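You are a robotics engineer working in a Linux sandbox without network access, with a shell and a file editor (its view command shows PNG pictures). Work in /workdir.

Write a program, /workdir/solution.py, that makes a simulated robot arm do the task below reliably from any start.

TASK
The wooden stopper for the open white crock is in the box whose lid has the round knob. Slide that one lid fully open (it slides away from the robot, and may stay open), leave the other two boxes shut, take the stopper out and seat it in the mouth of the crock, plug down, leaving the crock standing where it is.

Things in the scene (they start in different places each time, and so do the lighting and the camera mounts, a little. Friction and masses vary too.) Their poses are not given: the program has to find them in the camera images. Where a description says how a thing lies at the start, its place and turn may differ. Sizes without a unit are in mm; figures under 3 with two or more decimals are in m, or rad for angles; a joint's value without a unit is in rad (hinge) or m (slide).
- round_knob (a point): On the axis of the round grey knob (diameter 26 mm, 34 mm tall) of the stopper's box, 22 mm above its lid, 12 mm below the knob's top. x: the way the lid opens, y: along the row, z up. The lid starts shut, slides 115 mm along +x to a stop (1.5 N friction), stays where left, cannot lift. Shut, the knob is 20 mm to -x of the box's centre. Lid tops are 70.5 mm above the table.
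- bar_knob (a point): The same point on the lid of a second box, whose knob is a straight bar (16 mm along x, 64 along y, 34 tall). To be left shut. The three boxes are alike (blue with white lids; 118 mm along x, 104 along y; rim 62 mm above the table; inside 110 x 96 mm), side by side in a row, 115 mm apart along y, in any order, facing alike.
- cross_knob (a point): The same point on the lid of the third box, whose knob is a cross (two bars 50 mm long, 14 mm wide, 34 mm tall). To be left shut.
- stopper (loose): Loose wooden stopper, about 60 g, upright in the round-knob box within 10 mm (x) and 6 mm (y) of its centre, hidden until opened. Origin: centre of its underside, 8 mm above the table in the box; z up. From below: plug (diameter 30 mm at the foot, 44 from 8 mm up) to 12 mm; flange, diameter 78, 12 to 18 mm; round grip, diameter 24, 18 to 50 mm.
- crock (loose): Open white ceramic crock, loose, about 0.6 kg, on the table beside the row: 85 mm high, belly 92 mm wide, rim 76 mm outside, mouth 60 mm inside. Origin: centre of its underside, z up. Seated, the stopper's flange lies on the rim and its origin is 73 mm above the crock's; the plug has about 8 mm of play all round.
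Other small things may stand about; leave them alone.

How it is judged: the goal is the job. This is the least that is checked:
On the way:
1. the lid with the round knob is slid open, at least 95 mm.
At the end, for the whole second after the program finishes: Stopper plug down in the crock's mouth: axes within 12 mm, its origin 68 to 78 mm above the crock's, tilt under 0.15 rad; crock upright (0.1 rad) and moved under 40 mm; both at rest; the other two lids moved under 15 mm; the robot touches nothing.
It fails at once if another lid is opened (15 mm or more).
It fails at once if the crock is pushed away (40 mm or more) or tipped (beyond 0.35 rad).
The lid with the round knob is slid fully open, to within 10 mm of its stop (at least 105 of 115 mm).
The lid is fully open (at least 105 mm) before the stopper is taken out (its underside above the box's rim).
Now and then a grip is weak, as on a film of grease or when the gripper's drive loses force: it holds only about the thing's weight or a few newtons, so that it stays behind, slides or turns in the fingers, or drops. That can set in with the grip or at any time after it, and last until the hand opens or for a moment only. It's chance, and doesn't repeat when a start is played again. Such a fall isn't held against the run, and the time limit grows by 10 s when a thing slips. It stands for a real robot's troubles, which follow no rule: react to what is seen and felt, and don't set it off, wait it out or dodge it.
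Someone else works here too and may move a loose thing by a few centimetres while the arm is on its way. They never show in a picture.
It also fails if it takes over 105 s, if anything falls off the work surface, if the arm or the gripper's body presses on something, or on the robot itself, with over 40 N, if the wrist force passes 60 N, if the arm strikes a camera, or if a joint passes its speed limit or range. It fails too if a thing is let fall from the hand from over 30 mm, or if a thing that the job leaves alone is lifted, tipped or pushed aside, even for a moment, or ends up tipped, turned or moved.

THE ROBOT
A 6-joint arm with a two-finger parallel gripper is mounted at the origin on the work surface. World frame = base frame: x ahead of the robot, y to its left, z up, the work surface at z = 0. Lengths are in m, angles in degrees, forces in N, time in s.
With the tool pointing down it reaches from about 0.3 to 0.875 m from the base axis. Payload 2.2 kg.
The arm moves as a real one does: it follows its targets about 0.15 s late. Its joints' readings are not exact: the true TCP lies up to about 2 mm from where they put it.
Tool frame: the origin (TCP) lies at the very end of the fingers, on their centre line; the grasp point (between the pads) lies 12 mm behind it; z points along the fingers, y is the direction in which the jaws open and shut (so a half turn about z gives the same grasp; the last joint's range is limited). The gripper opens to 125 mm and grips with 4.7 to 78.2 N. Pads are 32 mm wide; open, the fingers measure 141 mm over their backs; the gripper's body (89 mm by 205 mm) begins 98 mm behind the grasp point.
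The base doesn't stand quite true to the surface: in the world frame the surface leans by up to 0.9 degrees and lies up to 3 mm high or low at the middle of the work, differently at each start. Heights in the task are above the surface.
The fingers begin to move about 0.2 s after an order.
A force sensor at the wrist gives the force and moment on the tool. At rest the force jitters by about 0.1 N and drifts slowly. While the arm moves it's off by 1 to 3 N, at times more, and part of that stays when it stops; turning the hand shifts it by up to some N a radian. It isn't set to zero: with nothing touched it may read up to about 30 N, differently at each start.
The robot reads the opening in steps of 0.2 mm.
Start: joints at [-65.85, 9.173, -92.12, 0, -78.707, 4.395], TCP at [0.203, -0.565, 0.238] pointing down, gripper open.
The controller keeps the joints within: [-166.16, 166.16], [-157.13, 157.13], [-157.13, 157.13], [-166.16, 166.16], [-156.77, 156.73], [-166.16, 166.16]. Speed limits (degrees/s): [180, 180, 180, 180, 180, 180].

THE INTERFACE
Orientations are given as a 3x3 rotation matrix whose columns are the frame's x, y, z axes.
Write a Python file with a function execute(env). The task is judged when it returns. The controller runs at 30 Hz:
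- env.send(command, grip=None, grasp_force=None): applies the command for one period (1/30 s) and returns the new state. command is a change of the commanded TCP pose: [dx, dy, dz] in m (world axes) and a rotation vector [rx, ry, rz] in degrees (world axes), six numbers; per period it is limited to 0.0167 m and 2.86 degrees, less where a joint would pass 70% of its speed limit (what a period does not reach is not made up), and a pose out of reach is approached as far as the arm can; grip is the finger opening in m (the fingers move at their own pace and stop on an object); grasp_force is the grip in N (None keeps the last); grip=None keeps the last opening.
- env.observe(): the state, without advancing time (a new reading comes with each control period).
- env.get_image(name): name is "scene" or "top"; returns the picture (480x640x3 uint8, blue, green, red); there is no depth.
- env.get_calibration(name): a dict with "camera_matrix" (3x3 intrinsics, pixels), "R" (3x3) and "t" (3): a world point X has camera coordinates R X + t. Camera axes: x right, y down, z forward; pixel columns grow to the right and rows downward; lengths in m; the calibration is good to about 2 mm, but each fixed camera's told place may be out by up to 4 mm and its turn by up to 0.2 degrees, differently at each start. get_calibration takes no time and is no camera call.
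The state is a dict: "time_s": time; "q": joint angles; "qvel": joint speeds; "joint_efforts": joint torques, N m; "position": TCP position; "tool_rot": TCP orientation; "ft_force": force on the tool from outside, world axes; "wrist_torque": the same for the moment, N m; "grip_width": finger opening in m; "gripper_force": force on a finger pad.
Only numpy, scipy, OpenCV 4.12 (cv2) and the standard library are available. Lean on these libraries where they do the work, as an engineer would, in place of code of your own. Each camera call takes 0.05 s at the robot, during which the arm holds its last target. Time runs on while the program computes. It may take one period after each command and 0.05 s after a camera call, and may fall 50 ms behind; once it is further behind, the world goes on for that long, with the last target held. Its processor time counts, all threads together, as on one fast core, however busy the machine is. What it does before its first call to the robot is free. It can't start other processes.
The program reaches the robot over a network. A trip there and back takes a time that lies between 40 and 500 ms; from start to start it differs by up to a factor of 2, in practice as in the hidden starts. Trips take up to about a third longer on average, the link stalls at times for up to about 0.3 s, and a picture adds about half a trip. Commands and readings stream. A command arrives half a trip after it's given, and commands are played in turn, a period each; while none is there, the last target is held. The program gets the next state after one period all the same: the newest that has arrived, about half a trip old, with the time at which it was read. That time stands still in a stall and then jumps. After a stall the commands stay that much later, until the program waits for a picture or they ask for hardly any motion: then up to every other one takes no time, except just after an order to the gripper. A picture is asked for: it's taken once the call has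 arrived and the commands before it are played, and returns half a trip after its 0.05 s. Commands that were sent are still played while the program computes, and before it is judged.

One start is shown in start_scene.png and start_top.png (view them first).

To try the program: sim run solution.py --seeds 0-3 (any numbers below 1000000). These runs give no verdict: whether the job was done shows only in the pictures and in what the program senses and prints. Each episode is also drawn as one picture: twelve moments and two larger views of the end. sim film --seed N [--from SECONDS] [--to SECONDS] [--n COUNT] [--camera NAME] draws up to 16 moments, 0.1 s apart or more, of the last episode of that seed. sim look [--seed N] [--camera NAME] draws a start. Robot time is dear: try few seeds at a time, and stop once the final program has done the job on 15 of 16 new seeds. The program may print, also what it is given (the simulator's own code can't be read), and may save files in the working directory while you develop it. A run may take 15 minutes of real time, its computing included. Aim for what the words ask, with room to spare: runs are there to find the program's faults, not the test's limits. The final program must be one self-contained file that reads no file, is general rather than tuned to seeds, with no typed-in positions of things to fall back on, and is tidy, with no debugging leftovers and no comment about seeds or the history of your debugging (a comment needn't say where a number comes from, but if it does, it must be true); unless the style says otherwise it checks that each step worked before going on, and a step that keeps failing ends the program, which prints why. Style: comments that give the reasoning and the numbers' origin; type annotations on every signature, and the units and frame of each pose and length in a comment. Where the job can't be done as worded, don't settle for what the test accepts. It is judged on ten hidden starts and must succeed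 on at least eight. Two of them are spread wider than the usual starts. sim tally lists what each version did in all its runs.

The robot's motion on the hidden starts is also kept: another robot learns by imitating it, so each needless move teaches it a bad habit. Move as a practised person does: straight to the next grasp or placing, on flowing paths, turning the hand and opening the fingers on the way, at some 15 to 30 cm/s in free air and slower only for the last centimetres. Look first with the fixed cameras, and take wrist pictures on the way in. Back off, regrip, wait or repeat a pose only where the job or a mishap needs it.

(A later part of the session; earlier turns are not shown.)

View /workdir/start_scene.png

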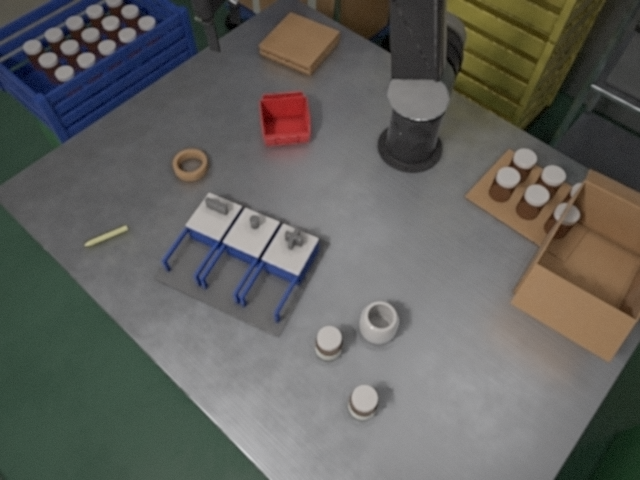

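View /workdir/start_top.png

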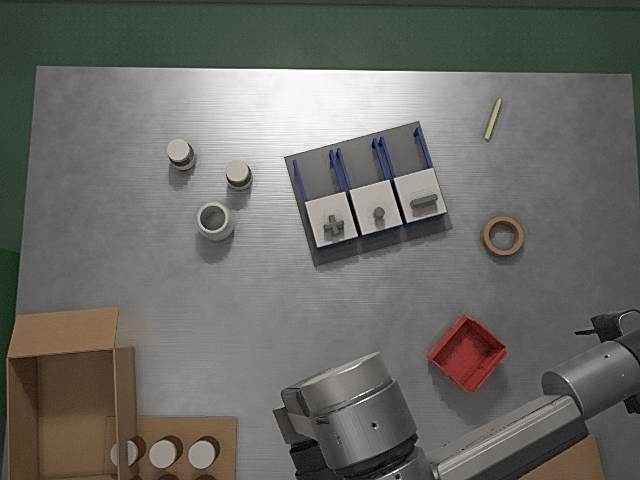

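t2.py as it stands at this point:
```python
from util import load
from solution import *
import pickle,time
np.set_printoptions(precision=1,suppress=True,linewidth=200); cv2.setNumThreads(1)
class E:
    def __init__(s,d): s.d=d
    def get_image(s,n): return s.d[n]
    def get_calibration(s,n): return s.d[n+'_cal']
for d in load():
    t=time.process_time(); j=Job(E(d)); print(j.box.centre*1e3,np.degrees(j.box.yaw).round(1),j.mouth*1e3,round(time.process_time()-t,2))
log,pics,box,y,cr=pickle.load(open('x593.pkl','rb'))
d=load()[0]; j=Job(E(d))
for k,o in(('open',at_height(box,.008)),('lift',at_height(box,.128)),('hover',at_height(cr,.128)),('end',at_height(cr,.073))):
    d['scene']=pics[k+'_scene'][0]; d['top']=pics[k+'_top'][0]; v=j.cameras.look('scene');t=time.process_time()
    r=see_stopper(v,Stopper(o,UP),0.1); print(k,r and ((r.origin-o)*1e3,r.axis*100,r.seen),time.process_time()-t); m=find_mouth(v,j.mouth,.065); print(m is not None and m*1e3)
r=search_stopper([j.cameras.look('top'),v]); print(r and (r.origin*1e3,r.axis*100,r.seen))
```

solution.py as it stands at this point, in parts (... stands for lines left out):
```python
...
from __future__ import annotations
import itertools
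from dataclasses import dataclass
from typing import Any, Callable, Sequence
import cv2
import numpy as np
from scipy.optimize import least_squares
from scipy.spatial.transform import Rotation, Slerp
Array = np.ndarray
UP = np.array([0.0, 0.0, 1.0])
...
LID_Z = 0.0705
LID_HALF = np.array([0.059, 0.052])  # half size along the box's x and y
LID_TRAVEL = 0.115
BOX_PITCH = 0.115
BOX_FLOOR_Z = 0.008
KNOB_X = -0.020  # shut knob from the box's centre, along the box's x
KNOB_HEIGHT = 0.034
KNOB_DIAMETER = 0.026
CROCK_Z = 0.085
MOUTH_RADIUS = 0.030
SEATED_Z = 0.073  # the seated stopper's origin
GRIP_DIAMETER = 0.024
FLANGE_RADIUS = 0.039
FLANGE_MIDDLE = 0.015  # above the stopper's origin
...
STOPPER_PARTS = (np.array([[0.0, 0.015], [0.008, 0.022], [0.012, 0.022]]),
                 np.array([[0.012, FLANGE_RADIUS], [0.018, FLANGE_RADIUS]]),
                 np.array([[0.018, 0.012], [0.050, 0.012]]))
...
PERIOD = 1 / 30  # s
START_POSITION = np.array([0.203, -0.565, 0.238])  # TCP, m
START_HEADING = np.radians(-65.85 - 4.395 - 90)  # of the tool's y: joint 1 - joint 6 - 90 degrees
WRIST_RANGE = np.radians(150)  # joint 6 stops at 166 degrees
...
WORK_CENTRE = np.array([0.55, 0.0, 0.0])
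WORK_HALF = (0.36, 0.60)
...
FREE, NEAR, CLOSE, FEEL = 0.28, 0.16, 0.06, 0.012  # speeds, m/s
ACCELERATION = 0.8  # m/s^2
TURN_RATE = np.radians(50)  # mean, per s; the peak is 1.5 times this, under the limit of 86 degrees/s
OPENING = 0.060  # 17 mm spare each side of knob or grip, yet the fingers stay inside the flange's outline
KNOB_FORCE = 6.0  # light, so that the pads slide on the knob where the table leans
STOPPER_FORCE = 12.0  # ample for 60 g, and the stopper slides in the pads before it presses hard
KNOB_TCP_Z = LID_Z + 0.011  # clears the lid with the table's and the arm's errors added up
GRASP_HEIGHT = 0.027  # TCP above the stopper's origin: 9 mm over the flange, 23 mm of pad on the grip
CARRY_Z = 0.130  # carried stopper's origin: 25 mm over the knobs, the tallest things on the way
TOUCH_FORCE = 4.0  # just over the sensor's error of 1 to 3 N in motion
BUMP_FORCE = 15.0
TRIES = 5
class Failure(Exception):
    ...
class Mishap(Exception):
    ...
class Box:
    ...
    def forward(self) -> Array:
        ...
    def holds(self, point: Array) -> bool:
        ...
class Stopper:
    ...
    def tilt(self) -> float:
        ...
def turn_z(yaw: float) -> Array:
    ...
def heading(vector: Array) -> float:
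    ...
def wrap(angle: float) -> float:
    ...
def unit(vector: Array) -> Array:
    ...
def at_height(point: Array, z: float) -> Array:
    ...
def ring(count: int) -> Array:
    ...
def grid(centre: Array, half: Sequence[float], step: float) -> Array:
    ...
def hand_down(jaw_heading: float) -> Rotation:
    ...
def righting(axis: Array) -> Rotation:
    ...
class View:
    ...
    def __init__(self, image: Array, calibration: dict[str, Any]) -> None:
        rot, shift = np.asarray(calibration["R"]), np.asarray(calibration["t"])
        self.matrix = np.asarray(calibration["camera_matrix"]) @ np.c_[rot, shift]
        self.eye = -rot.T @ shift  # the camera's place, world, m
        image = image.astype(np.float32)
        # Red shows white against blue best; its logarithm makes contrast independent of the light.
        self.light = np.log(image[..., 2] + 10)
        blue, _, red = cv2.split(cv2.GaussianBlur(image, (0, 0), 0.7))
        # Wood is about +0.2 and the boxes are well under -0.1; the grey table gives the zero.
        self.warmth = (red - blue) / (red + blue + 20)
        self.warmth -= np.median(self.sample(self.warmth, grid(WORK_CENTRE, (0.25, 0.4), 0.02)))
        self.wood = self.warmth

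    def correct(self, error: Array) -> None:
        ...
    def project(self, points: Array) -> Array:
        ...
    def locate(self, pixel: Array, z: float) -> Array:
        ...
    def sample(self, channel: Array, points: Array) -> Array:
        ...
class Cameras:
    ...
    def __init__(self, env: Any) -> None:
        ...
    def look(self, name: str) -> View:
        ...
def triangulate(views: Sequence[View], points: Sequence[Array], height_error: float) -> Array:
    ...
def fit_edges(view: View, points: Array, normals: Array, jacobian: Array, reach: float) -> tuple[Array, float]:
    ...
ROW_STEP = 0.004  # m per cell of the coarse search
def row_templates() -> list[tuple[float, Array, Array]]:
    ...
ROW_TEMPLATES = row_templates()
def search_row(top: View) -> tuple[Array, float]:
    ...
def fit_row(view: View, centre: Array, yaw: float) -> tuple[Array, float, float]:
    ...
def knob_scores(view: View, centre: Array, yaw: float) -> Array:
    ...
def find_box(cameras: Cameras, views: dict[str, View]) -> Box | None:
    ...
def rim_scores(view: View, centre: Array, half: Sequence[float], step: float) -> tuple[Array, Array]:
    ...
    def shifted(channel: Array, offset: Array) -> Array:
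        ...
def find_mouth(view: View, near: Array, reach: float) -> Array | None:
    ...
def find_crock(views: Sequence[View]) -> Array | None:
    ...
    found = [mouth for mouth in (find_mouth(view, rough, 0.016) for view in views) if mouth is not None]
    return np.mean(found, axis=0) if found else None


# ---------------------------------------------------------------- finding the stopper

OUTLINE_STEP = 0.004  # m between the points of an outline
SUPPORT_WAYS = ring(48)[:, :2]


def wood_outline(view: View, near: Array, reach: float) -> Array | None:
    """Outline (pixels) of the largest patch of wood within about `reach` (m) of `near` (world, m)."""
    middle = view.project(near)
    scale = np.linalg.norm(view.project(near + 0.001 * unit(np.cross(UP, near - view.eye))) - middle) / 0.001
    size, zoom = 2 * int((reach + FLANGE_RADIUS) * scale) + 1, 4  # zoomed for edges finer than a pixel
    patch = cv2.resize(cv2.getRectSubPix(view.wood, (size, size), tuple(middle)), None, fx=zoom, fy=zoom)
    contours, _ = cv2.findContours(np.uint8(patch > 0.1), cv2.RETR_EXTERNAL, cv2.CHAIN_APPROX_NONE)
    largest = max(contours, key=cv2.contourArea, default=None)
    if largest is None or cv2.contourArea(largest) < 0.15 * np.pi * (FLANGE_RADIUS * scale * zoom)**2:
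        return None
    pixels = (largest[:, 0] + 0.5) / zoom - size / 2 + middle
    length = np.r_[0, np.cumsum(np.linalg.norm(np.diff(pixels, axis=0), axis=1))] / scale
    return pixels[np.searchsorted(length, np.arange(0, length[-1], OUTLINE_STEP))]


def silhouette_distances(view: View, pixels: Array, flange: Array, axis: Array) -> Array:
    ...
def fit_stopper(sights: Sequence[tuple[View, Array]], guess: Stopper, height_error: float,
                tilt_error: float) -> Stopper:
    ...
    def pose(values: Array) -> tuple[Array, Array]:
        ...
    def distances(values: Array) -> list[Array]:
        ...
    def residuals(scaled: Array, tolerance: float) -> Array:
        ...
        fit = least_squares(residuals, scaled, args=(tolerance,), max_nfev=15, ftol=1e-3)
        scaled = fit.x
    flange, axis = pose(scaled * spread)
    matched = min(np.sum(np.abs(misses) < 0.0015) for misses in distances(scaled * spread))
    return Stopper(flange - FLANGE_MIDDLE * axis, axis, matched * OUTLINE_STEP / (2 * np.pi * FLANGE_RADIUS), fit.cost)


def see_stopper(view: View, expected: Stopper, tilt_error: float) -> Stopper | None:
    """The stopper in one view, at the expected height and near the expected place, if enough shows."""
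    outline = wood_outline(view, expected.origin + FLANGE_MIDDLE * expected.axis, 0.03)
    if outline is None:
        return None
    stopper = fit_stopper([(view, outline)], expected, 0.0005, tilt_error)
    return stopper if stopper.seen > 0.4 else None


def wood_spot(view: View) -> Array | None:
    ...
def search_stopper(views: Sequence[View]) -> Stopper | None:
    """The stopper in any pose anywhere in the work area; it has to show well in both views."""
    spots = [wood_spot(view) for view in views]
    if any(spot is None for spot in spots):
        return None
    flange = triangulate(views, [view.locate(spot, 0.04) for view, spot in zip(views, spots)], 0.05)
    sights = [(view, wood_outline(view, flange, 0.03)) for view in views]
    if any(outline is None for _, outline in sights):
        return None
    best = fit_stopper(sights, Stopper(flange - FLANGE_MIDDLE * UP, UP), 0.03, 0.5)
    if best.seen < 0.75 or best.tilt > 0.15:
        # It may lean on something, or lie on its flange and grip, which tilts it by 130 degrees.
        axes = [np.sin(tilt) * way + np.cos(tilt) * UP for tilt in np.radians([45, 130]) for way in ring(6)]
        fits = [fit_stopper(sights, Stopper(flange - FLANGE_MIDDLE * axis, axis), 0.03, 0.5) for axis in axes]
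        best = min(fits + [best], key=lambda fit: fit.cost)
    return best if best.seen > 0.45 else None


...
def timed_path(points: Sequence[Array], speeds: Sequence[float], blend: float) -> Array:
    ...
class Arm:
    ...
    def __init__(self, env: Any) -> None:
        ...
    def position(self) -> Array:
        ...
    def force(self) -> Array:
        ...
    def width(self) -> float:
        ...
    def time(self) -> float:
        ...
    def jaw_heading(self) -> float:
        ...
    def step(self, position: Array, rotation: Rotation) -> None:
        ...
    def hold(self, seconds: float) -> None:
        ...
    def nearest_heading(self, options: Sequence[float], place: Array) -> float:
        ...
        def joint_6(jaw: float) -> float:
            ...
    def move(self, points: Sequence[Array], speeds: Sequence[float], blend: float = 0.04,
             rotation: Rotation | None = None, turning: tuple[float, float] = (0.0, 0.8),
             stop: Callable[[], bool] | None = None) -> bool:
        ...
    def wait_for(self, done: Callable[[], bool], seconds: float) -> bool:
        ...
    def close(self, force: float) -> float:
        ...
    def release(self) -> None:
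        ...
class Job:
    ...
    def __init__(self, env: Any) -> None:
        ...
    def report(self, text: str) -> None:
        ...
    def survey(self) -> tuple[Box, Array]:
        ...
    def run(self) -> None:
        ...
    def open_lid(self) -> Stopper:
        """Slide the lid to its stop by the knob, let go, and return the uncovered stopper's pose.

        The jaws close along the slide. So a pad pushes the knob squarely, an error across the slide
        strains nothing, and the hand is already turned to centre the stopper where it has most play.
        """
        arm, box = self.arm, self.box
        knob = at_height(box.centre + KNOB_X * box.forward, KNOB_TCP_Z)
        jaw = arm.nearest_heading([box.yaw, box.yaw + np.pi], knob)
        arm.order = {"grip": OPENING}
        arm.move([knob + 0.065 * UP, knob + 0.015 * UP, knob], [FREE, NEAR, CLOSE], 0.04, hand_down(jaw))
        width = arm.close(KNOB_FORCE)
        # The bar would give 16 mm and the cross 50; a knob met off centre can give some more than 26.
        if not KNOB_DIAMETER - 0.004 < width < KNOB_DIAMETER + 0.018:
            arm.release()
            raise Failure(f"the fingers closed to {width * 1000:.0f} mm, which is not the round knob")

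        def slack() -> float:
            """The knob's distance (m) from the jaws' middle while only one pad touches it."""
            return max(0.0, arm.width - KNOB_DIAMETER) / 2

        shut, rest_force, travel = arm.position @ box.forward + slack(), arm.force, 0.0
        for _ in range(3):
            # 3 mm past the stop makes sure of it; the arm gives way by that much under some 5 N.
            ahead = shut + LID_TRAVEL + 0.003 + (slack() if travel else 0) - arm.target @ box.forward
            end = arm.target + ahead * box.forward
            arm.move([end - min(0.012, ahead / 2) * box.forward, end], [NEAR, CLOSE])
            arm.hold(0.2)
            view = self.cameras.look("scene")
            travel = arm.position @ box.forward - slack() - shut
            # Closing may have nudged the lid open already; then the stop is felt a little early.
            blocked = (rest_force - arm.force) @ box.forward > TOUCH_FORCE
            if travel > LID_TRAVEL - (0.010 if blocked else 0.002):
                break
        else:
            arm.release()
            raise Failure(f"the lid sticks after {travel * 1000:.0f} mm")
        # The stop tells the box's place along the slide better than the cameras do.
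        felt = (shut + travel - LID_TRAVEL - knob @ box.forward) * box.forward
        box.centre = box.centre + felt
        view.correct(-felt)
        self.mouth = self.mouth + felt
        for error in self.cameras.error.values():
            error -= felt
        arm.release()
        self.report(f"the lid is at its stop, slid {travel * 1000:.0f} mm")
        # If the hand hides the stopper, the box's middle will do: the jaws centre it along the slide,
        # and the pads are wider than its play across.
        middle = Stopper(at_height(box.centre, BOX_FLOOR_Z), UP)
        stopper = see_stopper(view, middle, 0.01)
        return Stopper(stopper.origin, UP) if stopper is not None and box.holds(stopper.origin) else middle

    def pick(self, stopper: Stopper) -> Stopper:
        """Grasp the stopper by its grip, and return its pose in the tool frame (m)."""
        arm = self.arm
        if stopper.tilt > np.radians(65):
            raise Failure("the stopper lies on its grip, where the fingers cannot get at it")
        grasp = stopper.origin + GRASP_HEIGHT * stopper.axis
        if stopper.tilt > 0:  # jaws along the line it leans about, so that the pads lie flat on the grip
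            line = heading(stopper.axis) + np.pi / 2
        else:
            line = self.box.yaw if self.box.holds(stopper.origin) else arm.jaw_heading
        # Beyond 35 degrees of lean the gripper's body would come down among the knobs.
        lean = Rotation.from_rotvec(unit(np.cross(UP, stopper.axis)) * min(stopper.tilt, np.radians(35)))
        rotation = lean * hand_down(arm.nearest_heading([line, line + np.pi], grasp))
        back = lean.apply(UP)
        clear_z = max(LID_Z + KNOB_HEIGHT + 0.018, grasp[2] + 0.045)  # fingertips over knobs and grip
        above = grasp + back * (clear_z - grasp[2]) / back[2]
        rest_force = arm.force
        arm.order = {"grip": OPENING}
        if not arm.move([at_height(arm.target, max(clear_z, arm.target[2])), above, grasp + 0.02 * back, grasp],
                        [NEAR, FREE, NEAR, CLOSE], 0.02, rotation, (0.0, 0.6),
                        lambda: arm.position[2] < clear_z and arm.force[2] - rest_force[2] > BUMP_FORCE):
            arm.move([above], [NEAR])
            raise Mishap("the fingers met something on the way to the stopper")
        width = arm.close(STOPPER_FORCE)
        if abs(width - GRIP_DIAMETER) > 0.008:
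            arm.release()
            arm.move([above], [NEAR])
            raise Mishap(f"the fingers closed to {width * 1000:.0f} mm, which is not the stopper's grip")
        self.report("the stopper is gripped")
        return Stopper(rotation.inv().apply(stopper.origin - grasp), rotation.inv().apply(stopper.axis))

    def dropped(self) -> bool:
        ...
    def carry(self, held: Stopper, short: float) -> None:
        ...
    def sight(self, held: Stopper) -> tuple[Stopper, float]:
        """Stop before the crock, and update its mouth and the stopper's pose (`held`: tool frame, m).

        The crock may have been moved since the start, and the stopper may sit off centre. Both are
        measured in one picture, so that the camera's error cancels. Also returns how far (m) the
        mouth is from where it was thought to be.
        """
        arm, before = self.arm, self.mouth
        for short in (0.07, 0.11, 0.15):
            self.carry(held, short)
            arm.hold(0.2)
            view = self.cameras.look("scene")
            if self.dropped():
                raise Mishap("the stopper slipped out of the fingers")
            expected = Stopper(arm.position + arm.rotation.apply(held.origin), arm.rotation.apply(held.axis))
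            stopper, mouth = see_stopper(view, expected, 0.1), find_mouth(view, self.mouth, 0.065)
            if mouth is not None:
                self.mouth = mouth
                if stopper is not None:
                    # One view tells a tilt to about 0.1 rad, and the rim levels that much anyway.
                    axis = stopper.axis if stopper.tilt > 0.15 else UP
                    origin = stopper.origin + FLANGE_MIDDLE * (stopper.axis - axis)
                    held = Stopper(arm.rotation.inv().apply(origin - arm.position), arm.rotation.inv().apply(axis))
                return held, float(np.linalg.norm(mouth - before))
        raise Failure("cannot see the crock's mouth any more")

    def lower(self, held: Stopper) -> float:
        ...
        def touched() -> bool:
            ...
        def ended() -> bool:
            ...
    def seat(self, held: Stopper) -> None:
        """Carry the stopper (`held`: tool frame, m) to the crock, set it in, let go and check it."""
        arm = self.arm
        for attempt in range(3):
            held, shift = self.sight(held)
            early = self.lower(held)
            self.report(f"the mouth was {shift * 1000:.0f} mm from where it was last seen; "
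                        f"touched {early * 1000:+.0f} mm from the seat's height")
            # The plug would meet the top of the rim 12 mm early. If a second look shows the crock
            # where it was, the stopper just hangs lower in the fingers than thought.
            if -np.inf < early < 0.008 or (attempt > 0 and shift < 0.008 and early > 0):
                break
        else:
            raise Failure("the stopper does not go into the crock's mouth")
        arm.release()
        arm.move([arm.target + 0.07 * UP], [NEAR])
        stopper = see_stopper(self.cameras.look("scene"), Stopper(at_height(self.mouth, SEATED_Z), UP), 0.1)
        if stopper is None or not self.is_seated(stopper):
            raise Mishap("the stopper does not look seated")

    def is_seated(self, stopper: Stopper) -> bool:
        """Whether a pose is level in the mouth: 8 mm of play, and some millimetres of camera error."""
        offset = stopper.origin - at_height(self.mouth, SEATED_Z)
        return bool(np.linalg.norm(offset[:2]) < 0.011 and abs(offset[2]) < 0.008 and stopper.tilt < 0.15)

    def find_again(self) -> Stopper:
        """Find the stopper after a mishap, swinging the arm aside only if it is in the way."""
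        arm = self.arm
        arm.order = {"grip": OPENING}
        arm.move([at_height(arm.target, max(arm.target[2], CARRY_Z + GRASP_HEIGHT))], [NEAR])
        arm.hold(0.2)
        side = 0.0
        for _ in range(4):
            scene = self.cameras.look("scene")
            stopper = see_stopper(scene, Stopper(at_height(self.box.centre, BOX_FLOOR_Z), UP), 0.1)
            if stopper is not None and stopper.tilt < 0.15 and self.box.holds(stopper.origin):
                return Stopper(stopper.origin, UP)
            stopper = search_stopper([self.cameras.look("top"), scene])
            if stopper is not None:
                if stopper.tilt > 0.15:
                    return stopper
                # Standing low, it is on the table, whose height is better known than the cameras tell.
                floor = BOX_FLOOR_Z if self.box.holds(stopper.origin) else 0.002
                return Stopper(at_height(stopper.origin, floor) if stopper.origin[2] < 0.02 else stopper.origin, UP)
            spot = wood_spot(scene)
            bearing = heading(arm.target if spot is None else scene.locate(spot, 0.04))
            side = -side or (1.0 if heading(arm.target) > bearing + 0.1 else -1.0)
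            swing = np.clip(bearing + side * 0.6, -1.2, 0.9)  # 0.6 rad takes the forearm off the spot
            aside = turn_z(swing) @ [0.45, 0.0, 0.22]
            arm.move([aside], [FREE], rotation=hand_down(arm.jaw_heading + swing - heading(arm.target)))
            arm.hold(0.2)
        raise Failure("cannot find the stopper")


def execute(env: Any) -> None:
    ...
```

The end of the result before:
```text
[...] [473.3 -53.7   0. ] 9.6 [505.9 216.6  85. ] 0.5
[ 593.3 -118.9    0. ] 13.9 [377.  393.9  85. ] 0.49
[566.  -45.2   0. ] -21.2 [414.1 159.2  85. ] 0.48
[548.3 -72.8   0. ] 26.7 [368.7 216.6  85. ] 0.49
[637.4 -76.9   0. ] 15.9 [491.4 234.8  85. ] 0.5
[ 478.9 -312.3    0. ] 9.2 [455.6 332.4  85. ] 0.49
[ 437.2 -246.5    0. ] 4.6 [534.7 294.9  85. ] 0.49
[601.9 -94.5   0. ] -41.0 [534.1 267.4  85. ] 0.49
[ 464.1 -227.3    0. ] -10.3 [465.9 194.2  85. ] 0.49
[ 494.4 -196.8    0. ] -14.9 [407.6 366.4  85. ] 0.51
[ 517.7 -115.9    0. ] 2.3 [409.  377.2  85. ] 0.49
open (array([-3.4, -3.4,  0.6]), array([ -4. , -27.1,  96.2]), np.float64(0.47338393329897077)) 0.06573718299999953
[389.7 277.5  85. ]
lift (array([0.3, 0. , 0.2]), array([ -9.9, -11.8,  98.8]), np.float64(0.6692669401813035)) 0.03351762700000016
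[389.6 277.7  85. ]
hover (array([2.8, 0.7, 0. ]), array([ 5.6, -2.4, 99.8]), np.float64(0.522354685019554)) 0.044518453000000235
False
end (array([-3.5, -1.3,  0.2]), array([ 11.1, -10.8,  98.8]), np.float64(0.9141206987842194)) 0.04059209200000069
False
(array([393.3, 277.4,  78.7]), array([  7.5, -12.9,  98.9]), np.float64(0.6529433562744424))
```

```bash
cd /workdir; cat > draw.py <<'E'
from solution import *
def overlay(view,im,st,near,mouth=None,Z=8,W=56):
    c=view.project(near); o=cv2.resize(cv2.getRectSubPix(im,(W+1,W+1),tuple(c)),None,fx=Z,fy=Z,interpolation=cv2.INTER_CUBIC)
    f=lambda p:tuple(np.int32((p-c+(W+1)/2)*Z))
    ol=wood_outline(view,near,.03)
    if ol is not None:
        for p in ol: cv2.circle(o,f(p),2,(0,255,0),-1)
    if st is not None:
        R=righting(st.axis).inv().as_matrix()
        for part in STOPPER_PARTS:
            P=np.vstack([st.origin+(ring(40)*r+UP*h)@R.T for h,r in part])
            cv2.polylines(o,[cv2.convexHull(np.array([f(p) for p in view.project(P)]))],True,(0,0,255),1)
    if mouth is not None:
        cv2.polylines(o,[np.array([f(p) for p in view.project(mouth+ring(40)*.03)])],True,(255,0,0),1)
    return o
E
cat >> t2.py <<'E'
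from draw import overlay
O=[]
for k,o in(('open',at_height(box,.008)),('lift',at_height(box,.128)),('hover',at_height(cr,.128)),('end',at_height(cr,.073))):
    d['scene']=pics[k+'_scene'][0]; v=j.cameras.look('scene')
    O.append(np.vstack([overlay(v,d['scene'],see_stopper(v,Stopper(o,UP),t),o+.015*UP) for t in(.1,.01)]))
cv2.imwrite('r.png',np.hstack(O))
E
python3 t2.py >/dev/null
```

View /workdir/r.png

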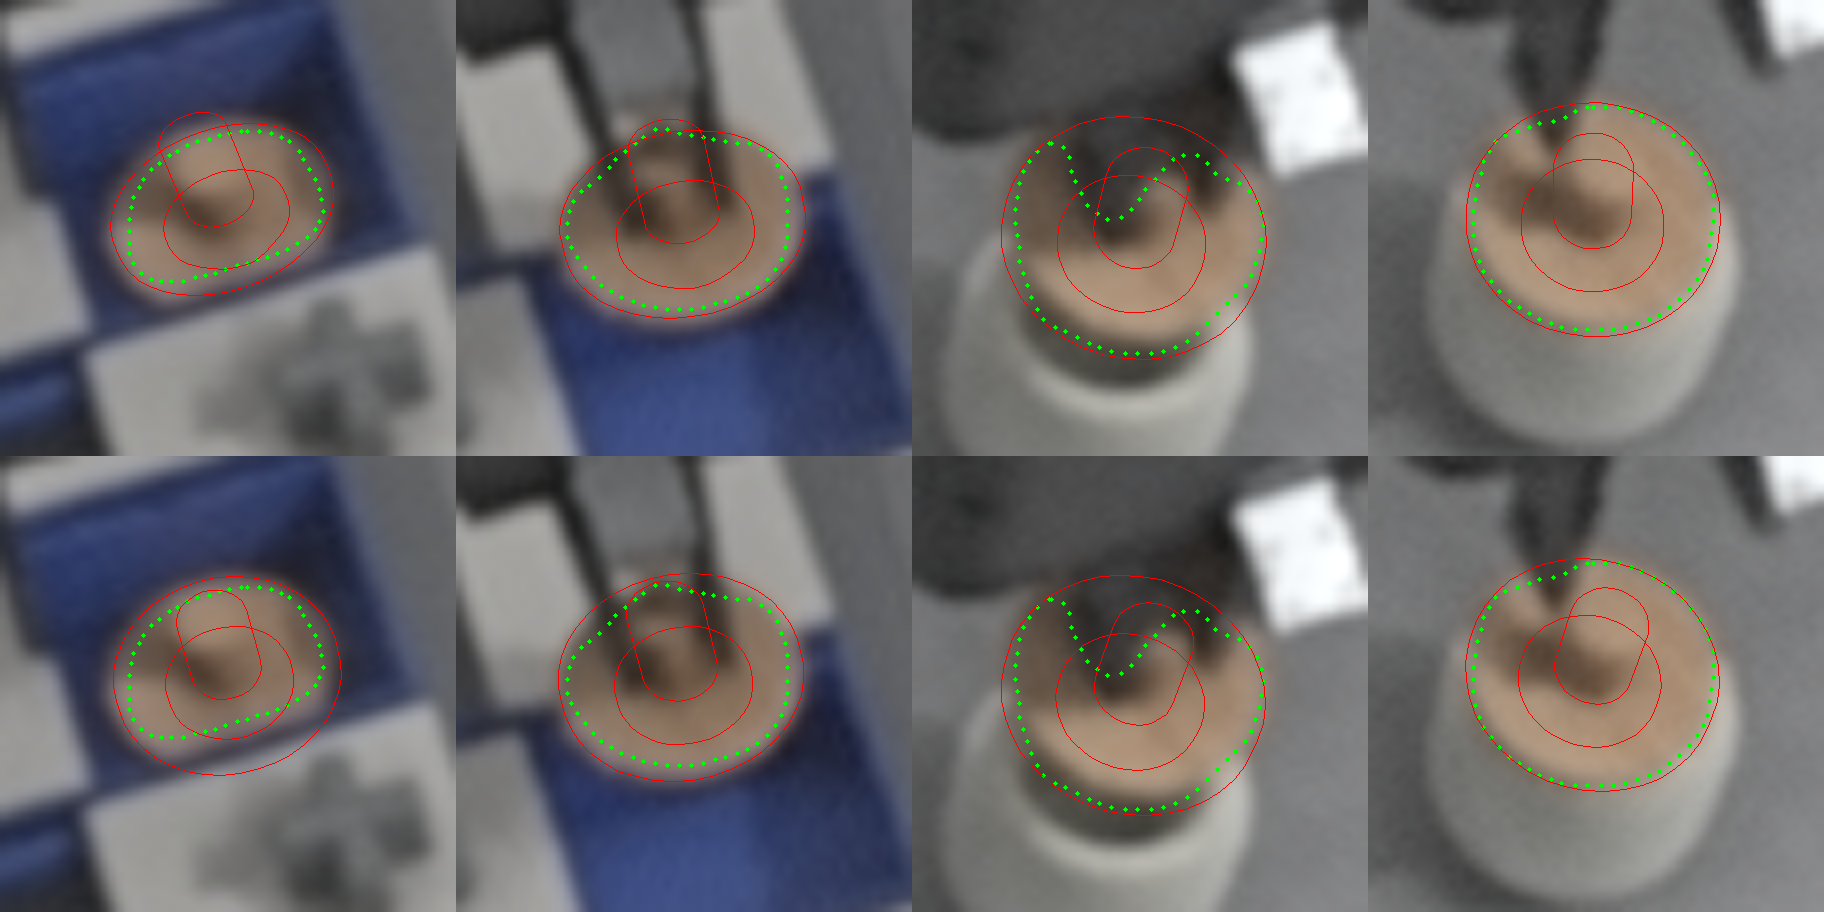

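```bash
cd /workdir; python3 - <<'E'
s=open('/workdir/solution.py').read()
def rep(a,b):
    global s
    assert s.count(a)==1,(a,s.count(a)); s=s.replace(a,b)
rep('''        self.wood = self.warmth
''','''        self.wood = self.warmth
        self.chroma = red - blue
''')
rep('''    return pixels[np.searchsorted(length, np.arange(0, length[-1], OUTLINE_STEP))]
''','''    pixels = pixels[np.searchsorted(length, np.arange(0, length[-1], OUTLINE_STEP))]
    # Where a threshold cuts a blurred edge depends on the background; the steepest fall does not.
    tangents = np.roll(pixels, -1, axis=0) - np.roll(pixels, 1, axis=0)
    outward = tangents[:, ::-1] * [-1, 1] / (np.linalg.norm(tangents, axis=1, keepdims=True) + 1e-9)
    along = np.arange(-2.0, 3.6, 0.25)  # pixels
    lines = np.float32(pixels[:, None] + along[:, None] * outward[:, None])
    profile = cv2.remap(view.chroma, lines, None, cv2.INTER_CUBIC)
    return pixels + along[4:-4][(profile[:, :-8] - profile[:, 8:]).argmax(axis=1), None] * outward
''')
open('/workdir/solution.py','w').write(s)
E
python3 t2.py | tail -9
```

View /workdir/r.png

```text
open (array([-2.5, -4.7,  0.2]), array([ -2.3, -17.3,  98.5]), np.float64(0.538678268926415)) 0.05596135500000088
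[389.7 277.5  85. ]
lift (array([-0.1, -2.5,  0. ]), array([ -0.9,   3. , 100. ]), np.float64(0.7345612758087477)) 0.03795789299999974
[389.6 277.7  85. ]
hover (array([-1.4, -2.6,  0. ]), array([ 7.4,  2.7, 99.7]), np.float64(0.5876490206469983)) 0.04780073599999923
False
end (array([-2.8, -2.4,  0. ]), array([ 0.9, -6.7, 99.8]), np.float64(0.8977971148773584)) 0.044100398000001206
False
(array([394.2, 276.4,  81.1]), array([ 3.5, -7.5, 99.7]), np.float64(0.6366197723675814))
```

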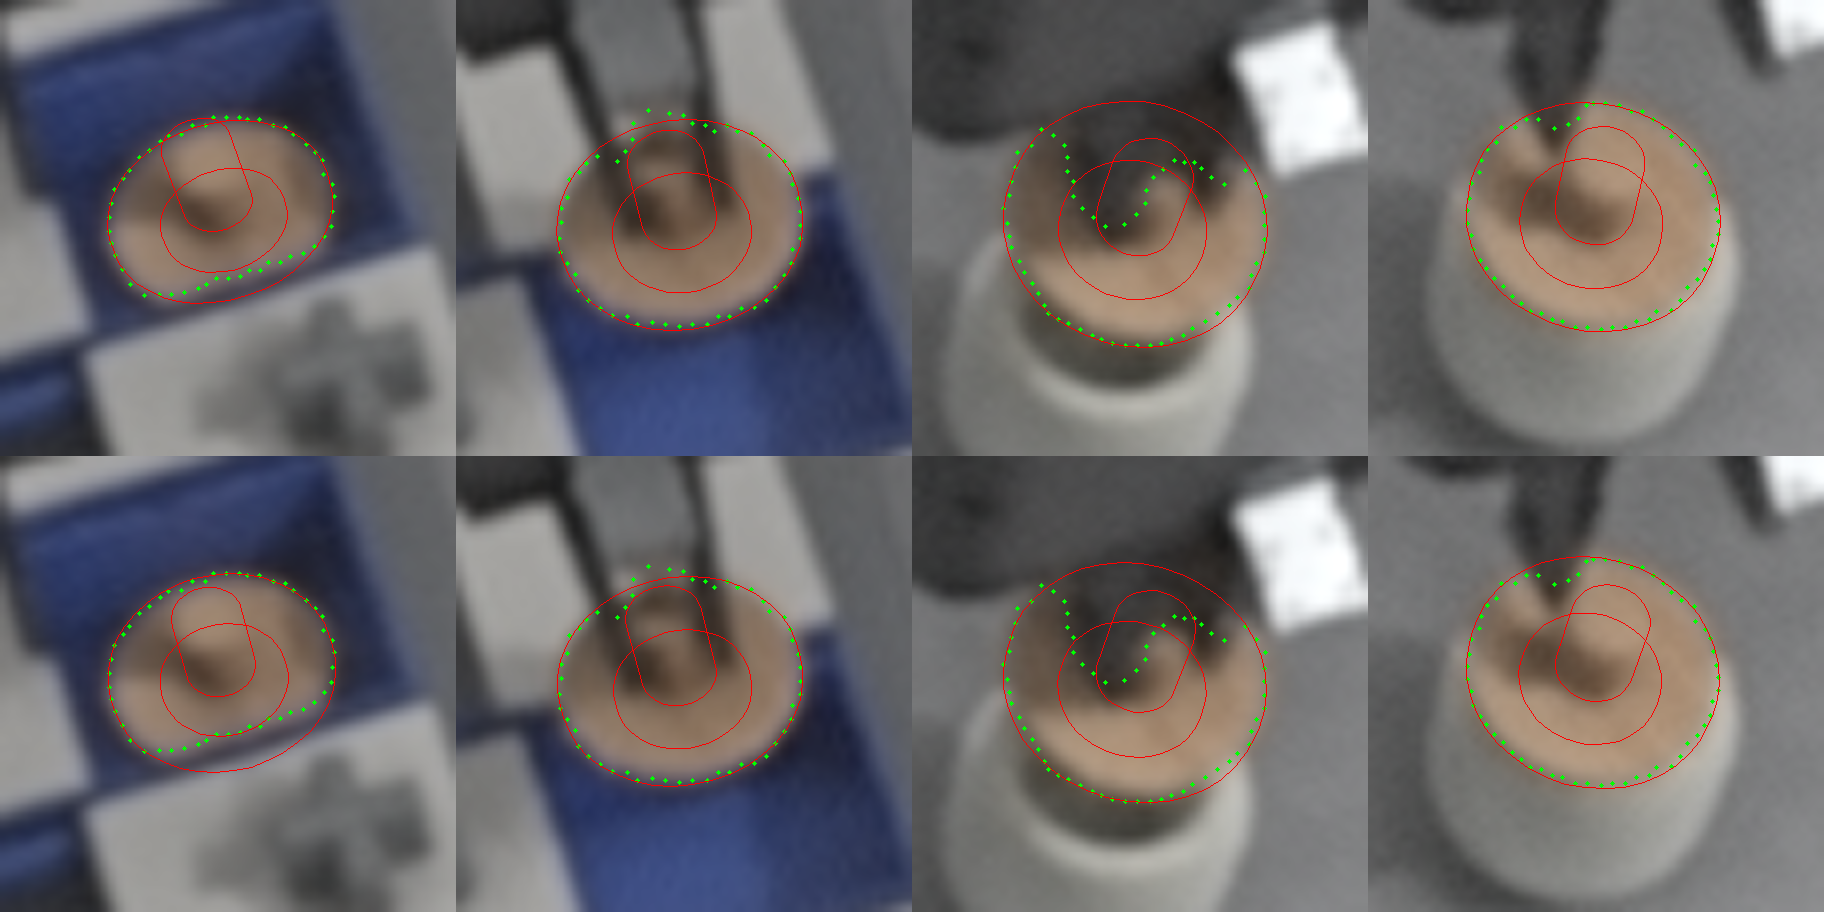

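```bash
cd /workdir; cat > ed.py <<'E'
class Ed:
    def __enter__(s): s.s=open('/workdir/solution.py').read(); return s.rep
    def rep(s,a,b):
        assert s.s.count(a)==1,(a,s.s.count(a)); s.s=s.s.replace(a,b)
    def __exit__(s,t,*a):
        if t is None: open('/workdir/solution.py','w').write(s.s)
E
python3 - <<'E'
from ed import Ed
with Ed() as rep:
    rep('''def see_stopper(view: View, expected: Stopper, tilt_error: float) -> Stopper | None:
    """The stopper in one view, at the expected height and near the expected place, if enough shows."""''',
'''def see_stopper(view: View, expected: Stopper, may_tilt: bool) -> Stopper | None:
    """The stopper in one view, at the expected height and near the expected place, if enough shows.

    It keeps the expected axis, unless it `may_tilt` and clearly does.
    """''')
    rep('''    stopper = fit_stopper([(view, outline)], expected, 0.0005, tilt_error)
''','''    stopper = fit_stopper([(view, outline)], expected, 0.0005, 0.2 if may_tilt else 1e-4)
    if may_tilt and stopper.axis @ expected.axis > np.cos(CLEAR_TILT):
        stopper = fit_stopper([(view, outline)], expected, 0.0005, 1e-4)
''')
    rep('''SUPPORT_WAYS =''','''CLEAR_TILT = 0.25  # rad; a partly hidden upright stopper can seem to tilt by almost 0.2
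SUPPORT_WAYS =''')
    rep("best.seen < 0.75 or best.tilt > 0.15","best.seen < 0.75 or best.tilt > CLEAR_TILT")
    rep("see_stopper(view, middle, 0.01)","see_stopper(view, middle, False)")
    rep("see_stopper(view, expected, 0.1), find","see_stopper(view, expected, True), find")
    rep('''                    # One view tells a tilt to about 0.1 rad, and the rim levels that much anyway.
                    axis = stopper.axis if stopper.tilt > 0.15 else UP
                    origin = stopper.origin + FLANGE_MIDDLE * (stopper.axis - axis)
                    held = Stopper(arm.rotation.inv().apply(origin - arm.position), arm.rotation.inv().apply(axis))
''','''                    held = Stopper(*arm.rotation.inv().apply([stopper.origin - arm.position, stopper.axis]))
''')
    rep("return Stopper(rotation.inv().apply(stopper.origin - grasp), rotation.inv().apply(stopper.axis))","return Stopper(*rotation.inv().apply([stopper.origin - grasp, stopper.axis]))")
    rep("SEATED_Z), UP), 0.1)","SEATED_Z), UP), True)")
    rep("BOX_FLOOR_Z), UP), 0.1)","BOX_FLOOR_Z), UP), True)")
    rep("and stopper.tilt < 0.15)","and stopper.tilt < CLEAR_TILT)")
    rep("and stopper.tilt < 0.15 and","and stopper.tilt < CLEAR_TILT and")
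    rep("if stopper.tilt > 0.15:","if stopper.tilt > CLEAR_TILT:")
E
cat solution.py nohook.py wrap_body.py > dev.py; sim run dev.py --seeds 1-4
```

```text
seed 1: ran (18.93 s, 0.12 s of it while the program computed)
  peaks (forces smoothed over 0.04 s; joint_speed as a share of its limit): {'wrist_N': 23.83, 'joint_speed': 0.26}
  printed:
      7.4 s  the lid is at its stop, slid 115 mm
          see (array([-8.1, -3.8,  0. ]), array([-0., -0.,  1.]), np.float64(0.46))
     10.1 s  the stopper is gripped
          see (array([3.5, 0.1, 0. ]), array([0., 0., 1.]), np.float64(0.73))
     15.8 s  the mouth was 1 mm from where it was last seen; touched +1 mm from the seat's height
          see (array([-0.2,  1.8, -0. ]), array([-0., -0.,  1.]), np.float64(0.95))
     17.4 s  the stopper is seated
    log 1
seed 2: ran (21.07 s, 0.13 s of it while the program computed)
  peaks (forces smoothed over 0.04 s; joint_speed as a share of its limit): {'wrist_N': 17.82, 'joint_speed': 0.22}
  printed:
      7.0 s  the lid is at its stop, slid 110 mm
          see None
      9.7 s  the stopper is gripped
          see (array([ -5.3, -11.4,   1.6]), array([0.16, 0.42, 0.89]), np.float64(0.62))
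     14.5 s  the mouth was 3 mm from where it was last seen; touched +13 mm from the seat's height
          see None
     18.0 s  the mouth was 5 mm from where it was last seen; touched +14 mm from the seat's height
          see (array([-1.7, -3.5,  0. ]), array([-0., -0.,  1.]), np.float64(0.96))
     19.6 s  the stopper is seated
    log 2
seed 3: ran (18.37 s, 0.13 s of it while the program computed)
  peaks (forces smoothed over 0.04 s; joint_speed as a share of its limit): {'wrist_N': 23.92, 'joint_speed': 0.26}
  printed:
      7.2 s  the lid is at its stop, slid 113 mm
          see (array([-0.8, -1.5, -0. ]), array([-0., -0.,  1.]), np.float64(0.41))
      9.9 s  the stopper is gripped
          see (array([-6.2, -2.6,  0. ]), array([-0.,  0.,  1.]), np.float64(0.7))
     15.2 s  the mouth was 2 mm from where it was last seen; touched +3 mm from the seat's height
          see (array([-0.8, -0.2, -0. ]), array([-0., -0.,  1.]), np.float64(0.8))
     16.9 s  the stopper is seated
    log 0
seed 4: ran (19.85 s, 0.12 s of it while the program computed)
  peaks (forces smoothed over 0.04 s; joint_speed as a share of its limit): {'wrist_N': 28.96, 'joint_speed': 0.22}
  printed:
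      7.1 s  the lid is at its stop, slid 115 mm
          see (array([ 6.5, -6.9, -0. ]), array([-0., -0.,  1.]), np.float64(0.47))
      9.8 s  the stopper is gripped
          see (array([-6.5, -2.4, -0. ]), array([-0.,  0.,  1.]), np.float64(0.51))
     16.7 s  the mouth was 3 mm from where it was last seen; touched -6 mm from the seat's height
          see (array([2.8, 4.7, 0. ]), array([-0., -0.,  1.]), np.float64(0.78))
     18.3 s  the stopper is seated
    log 3
seed 1 drawn, picture: /workdir/pics/film_21_1.png
seed 2 drawn, picture: /workdir/pics/film_21_2.png
seed 3 drawn, picture: /workdir/pics/film_21_3.png
seed 4 drawn, picture: /workdir/pics/film_21_4.png
4 run
```

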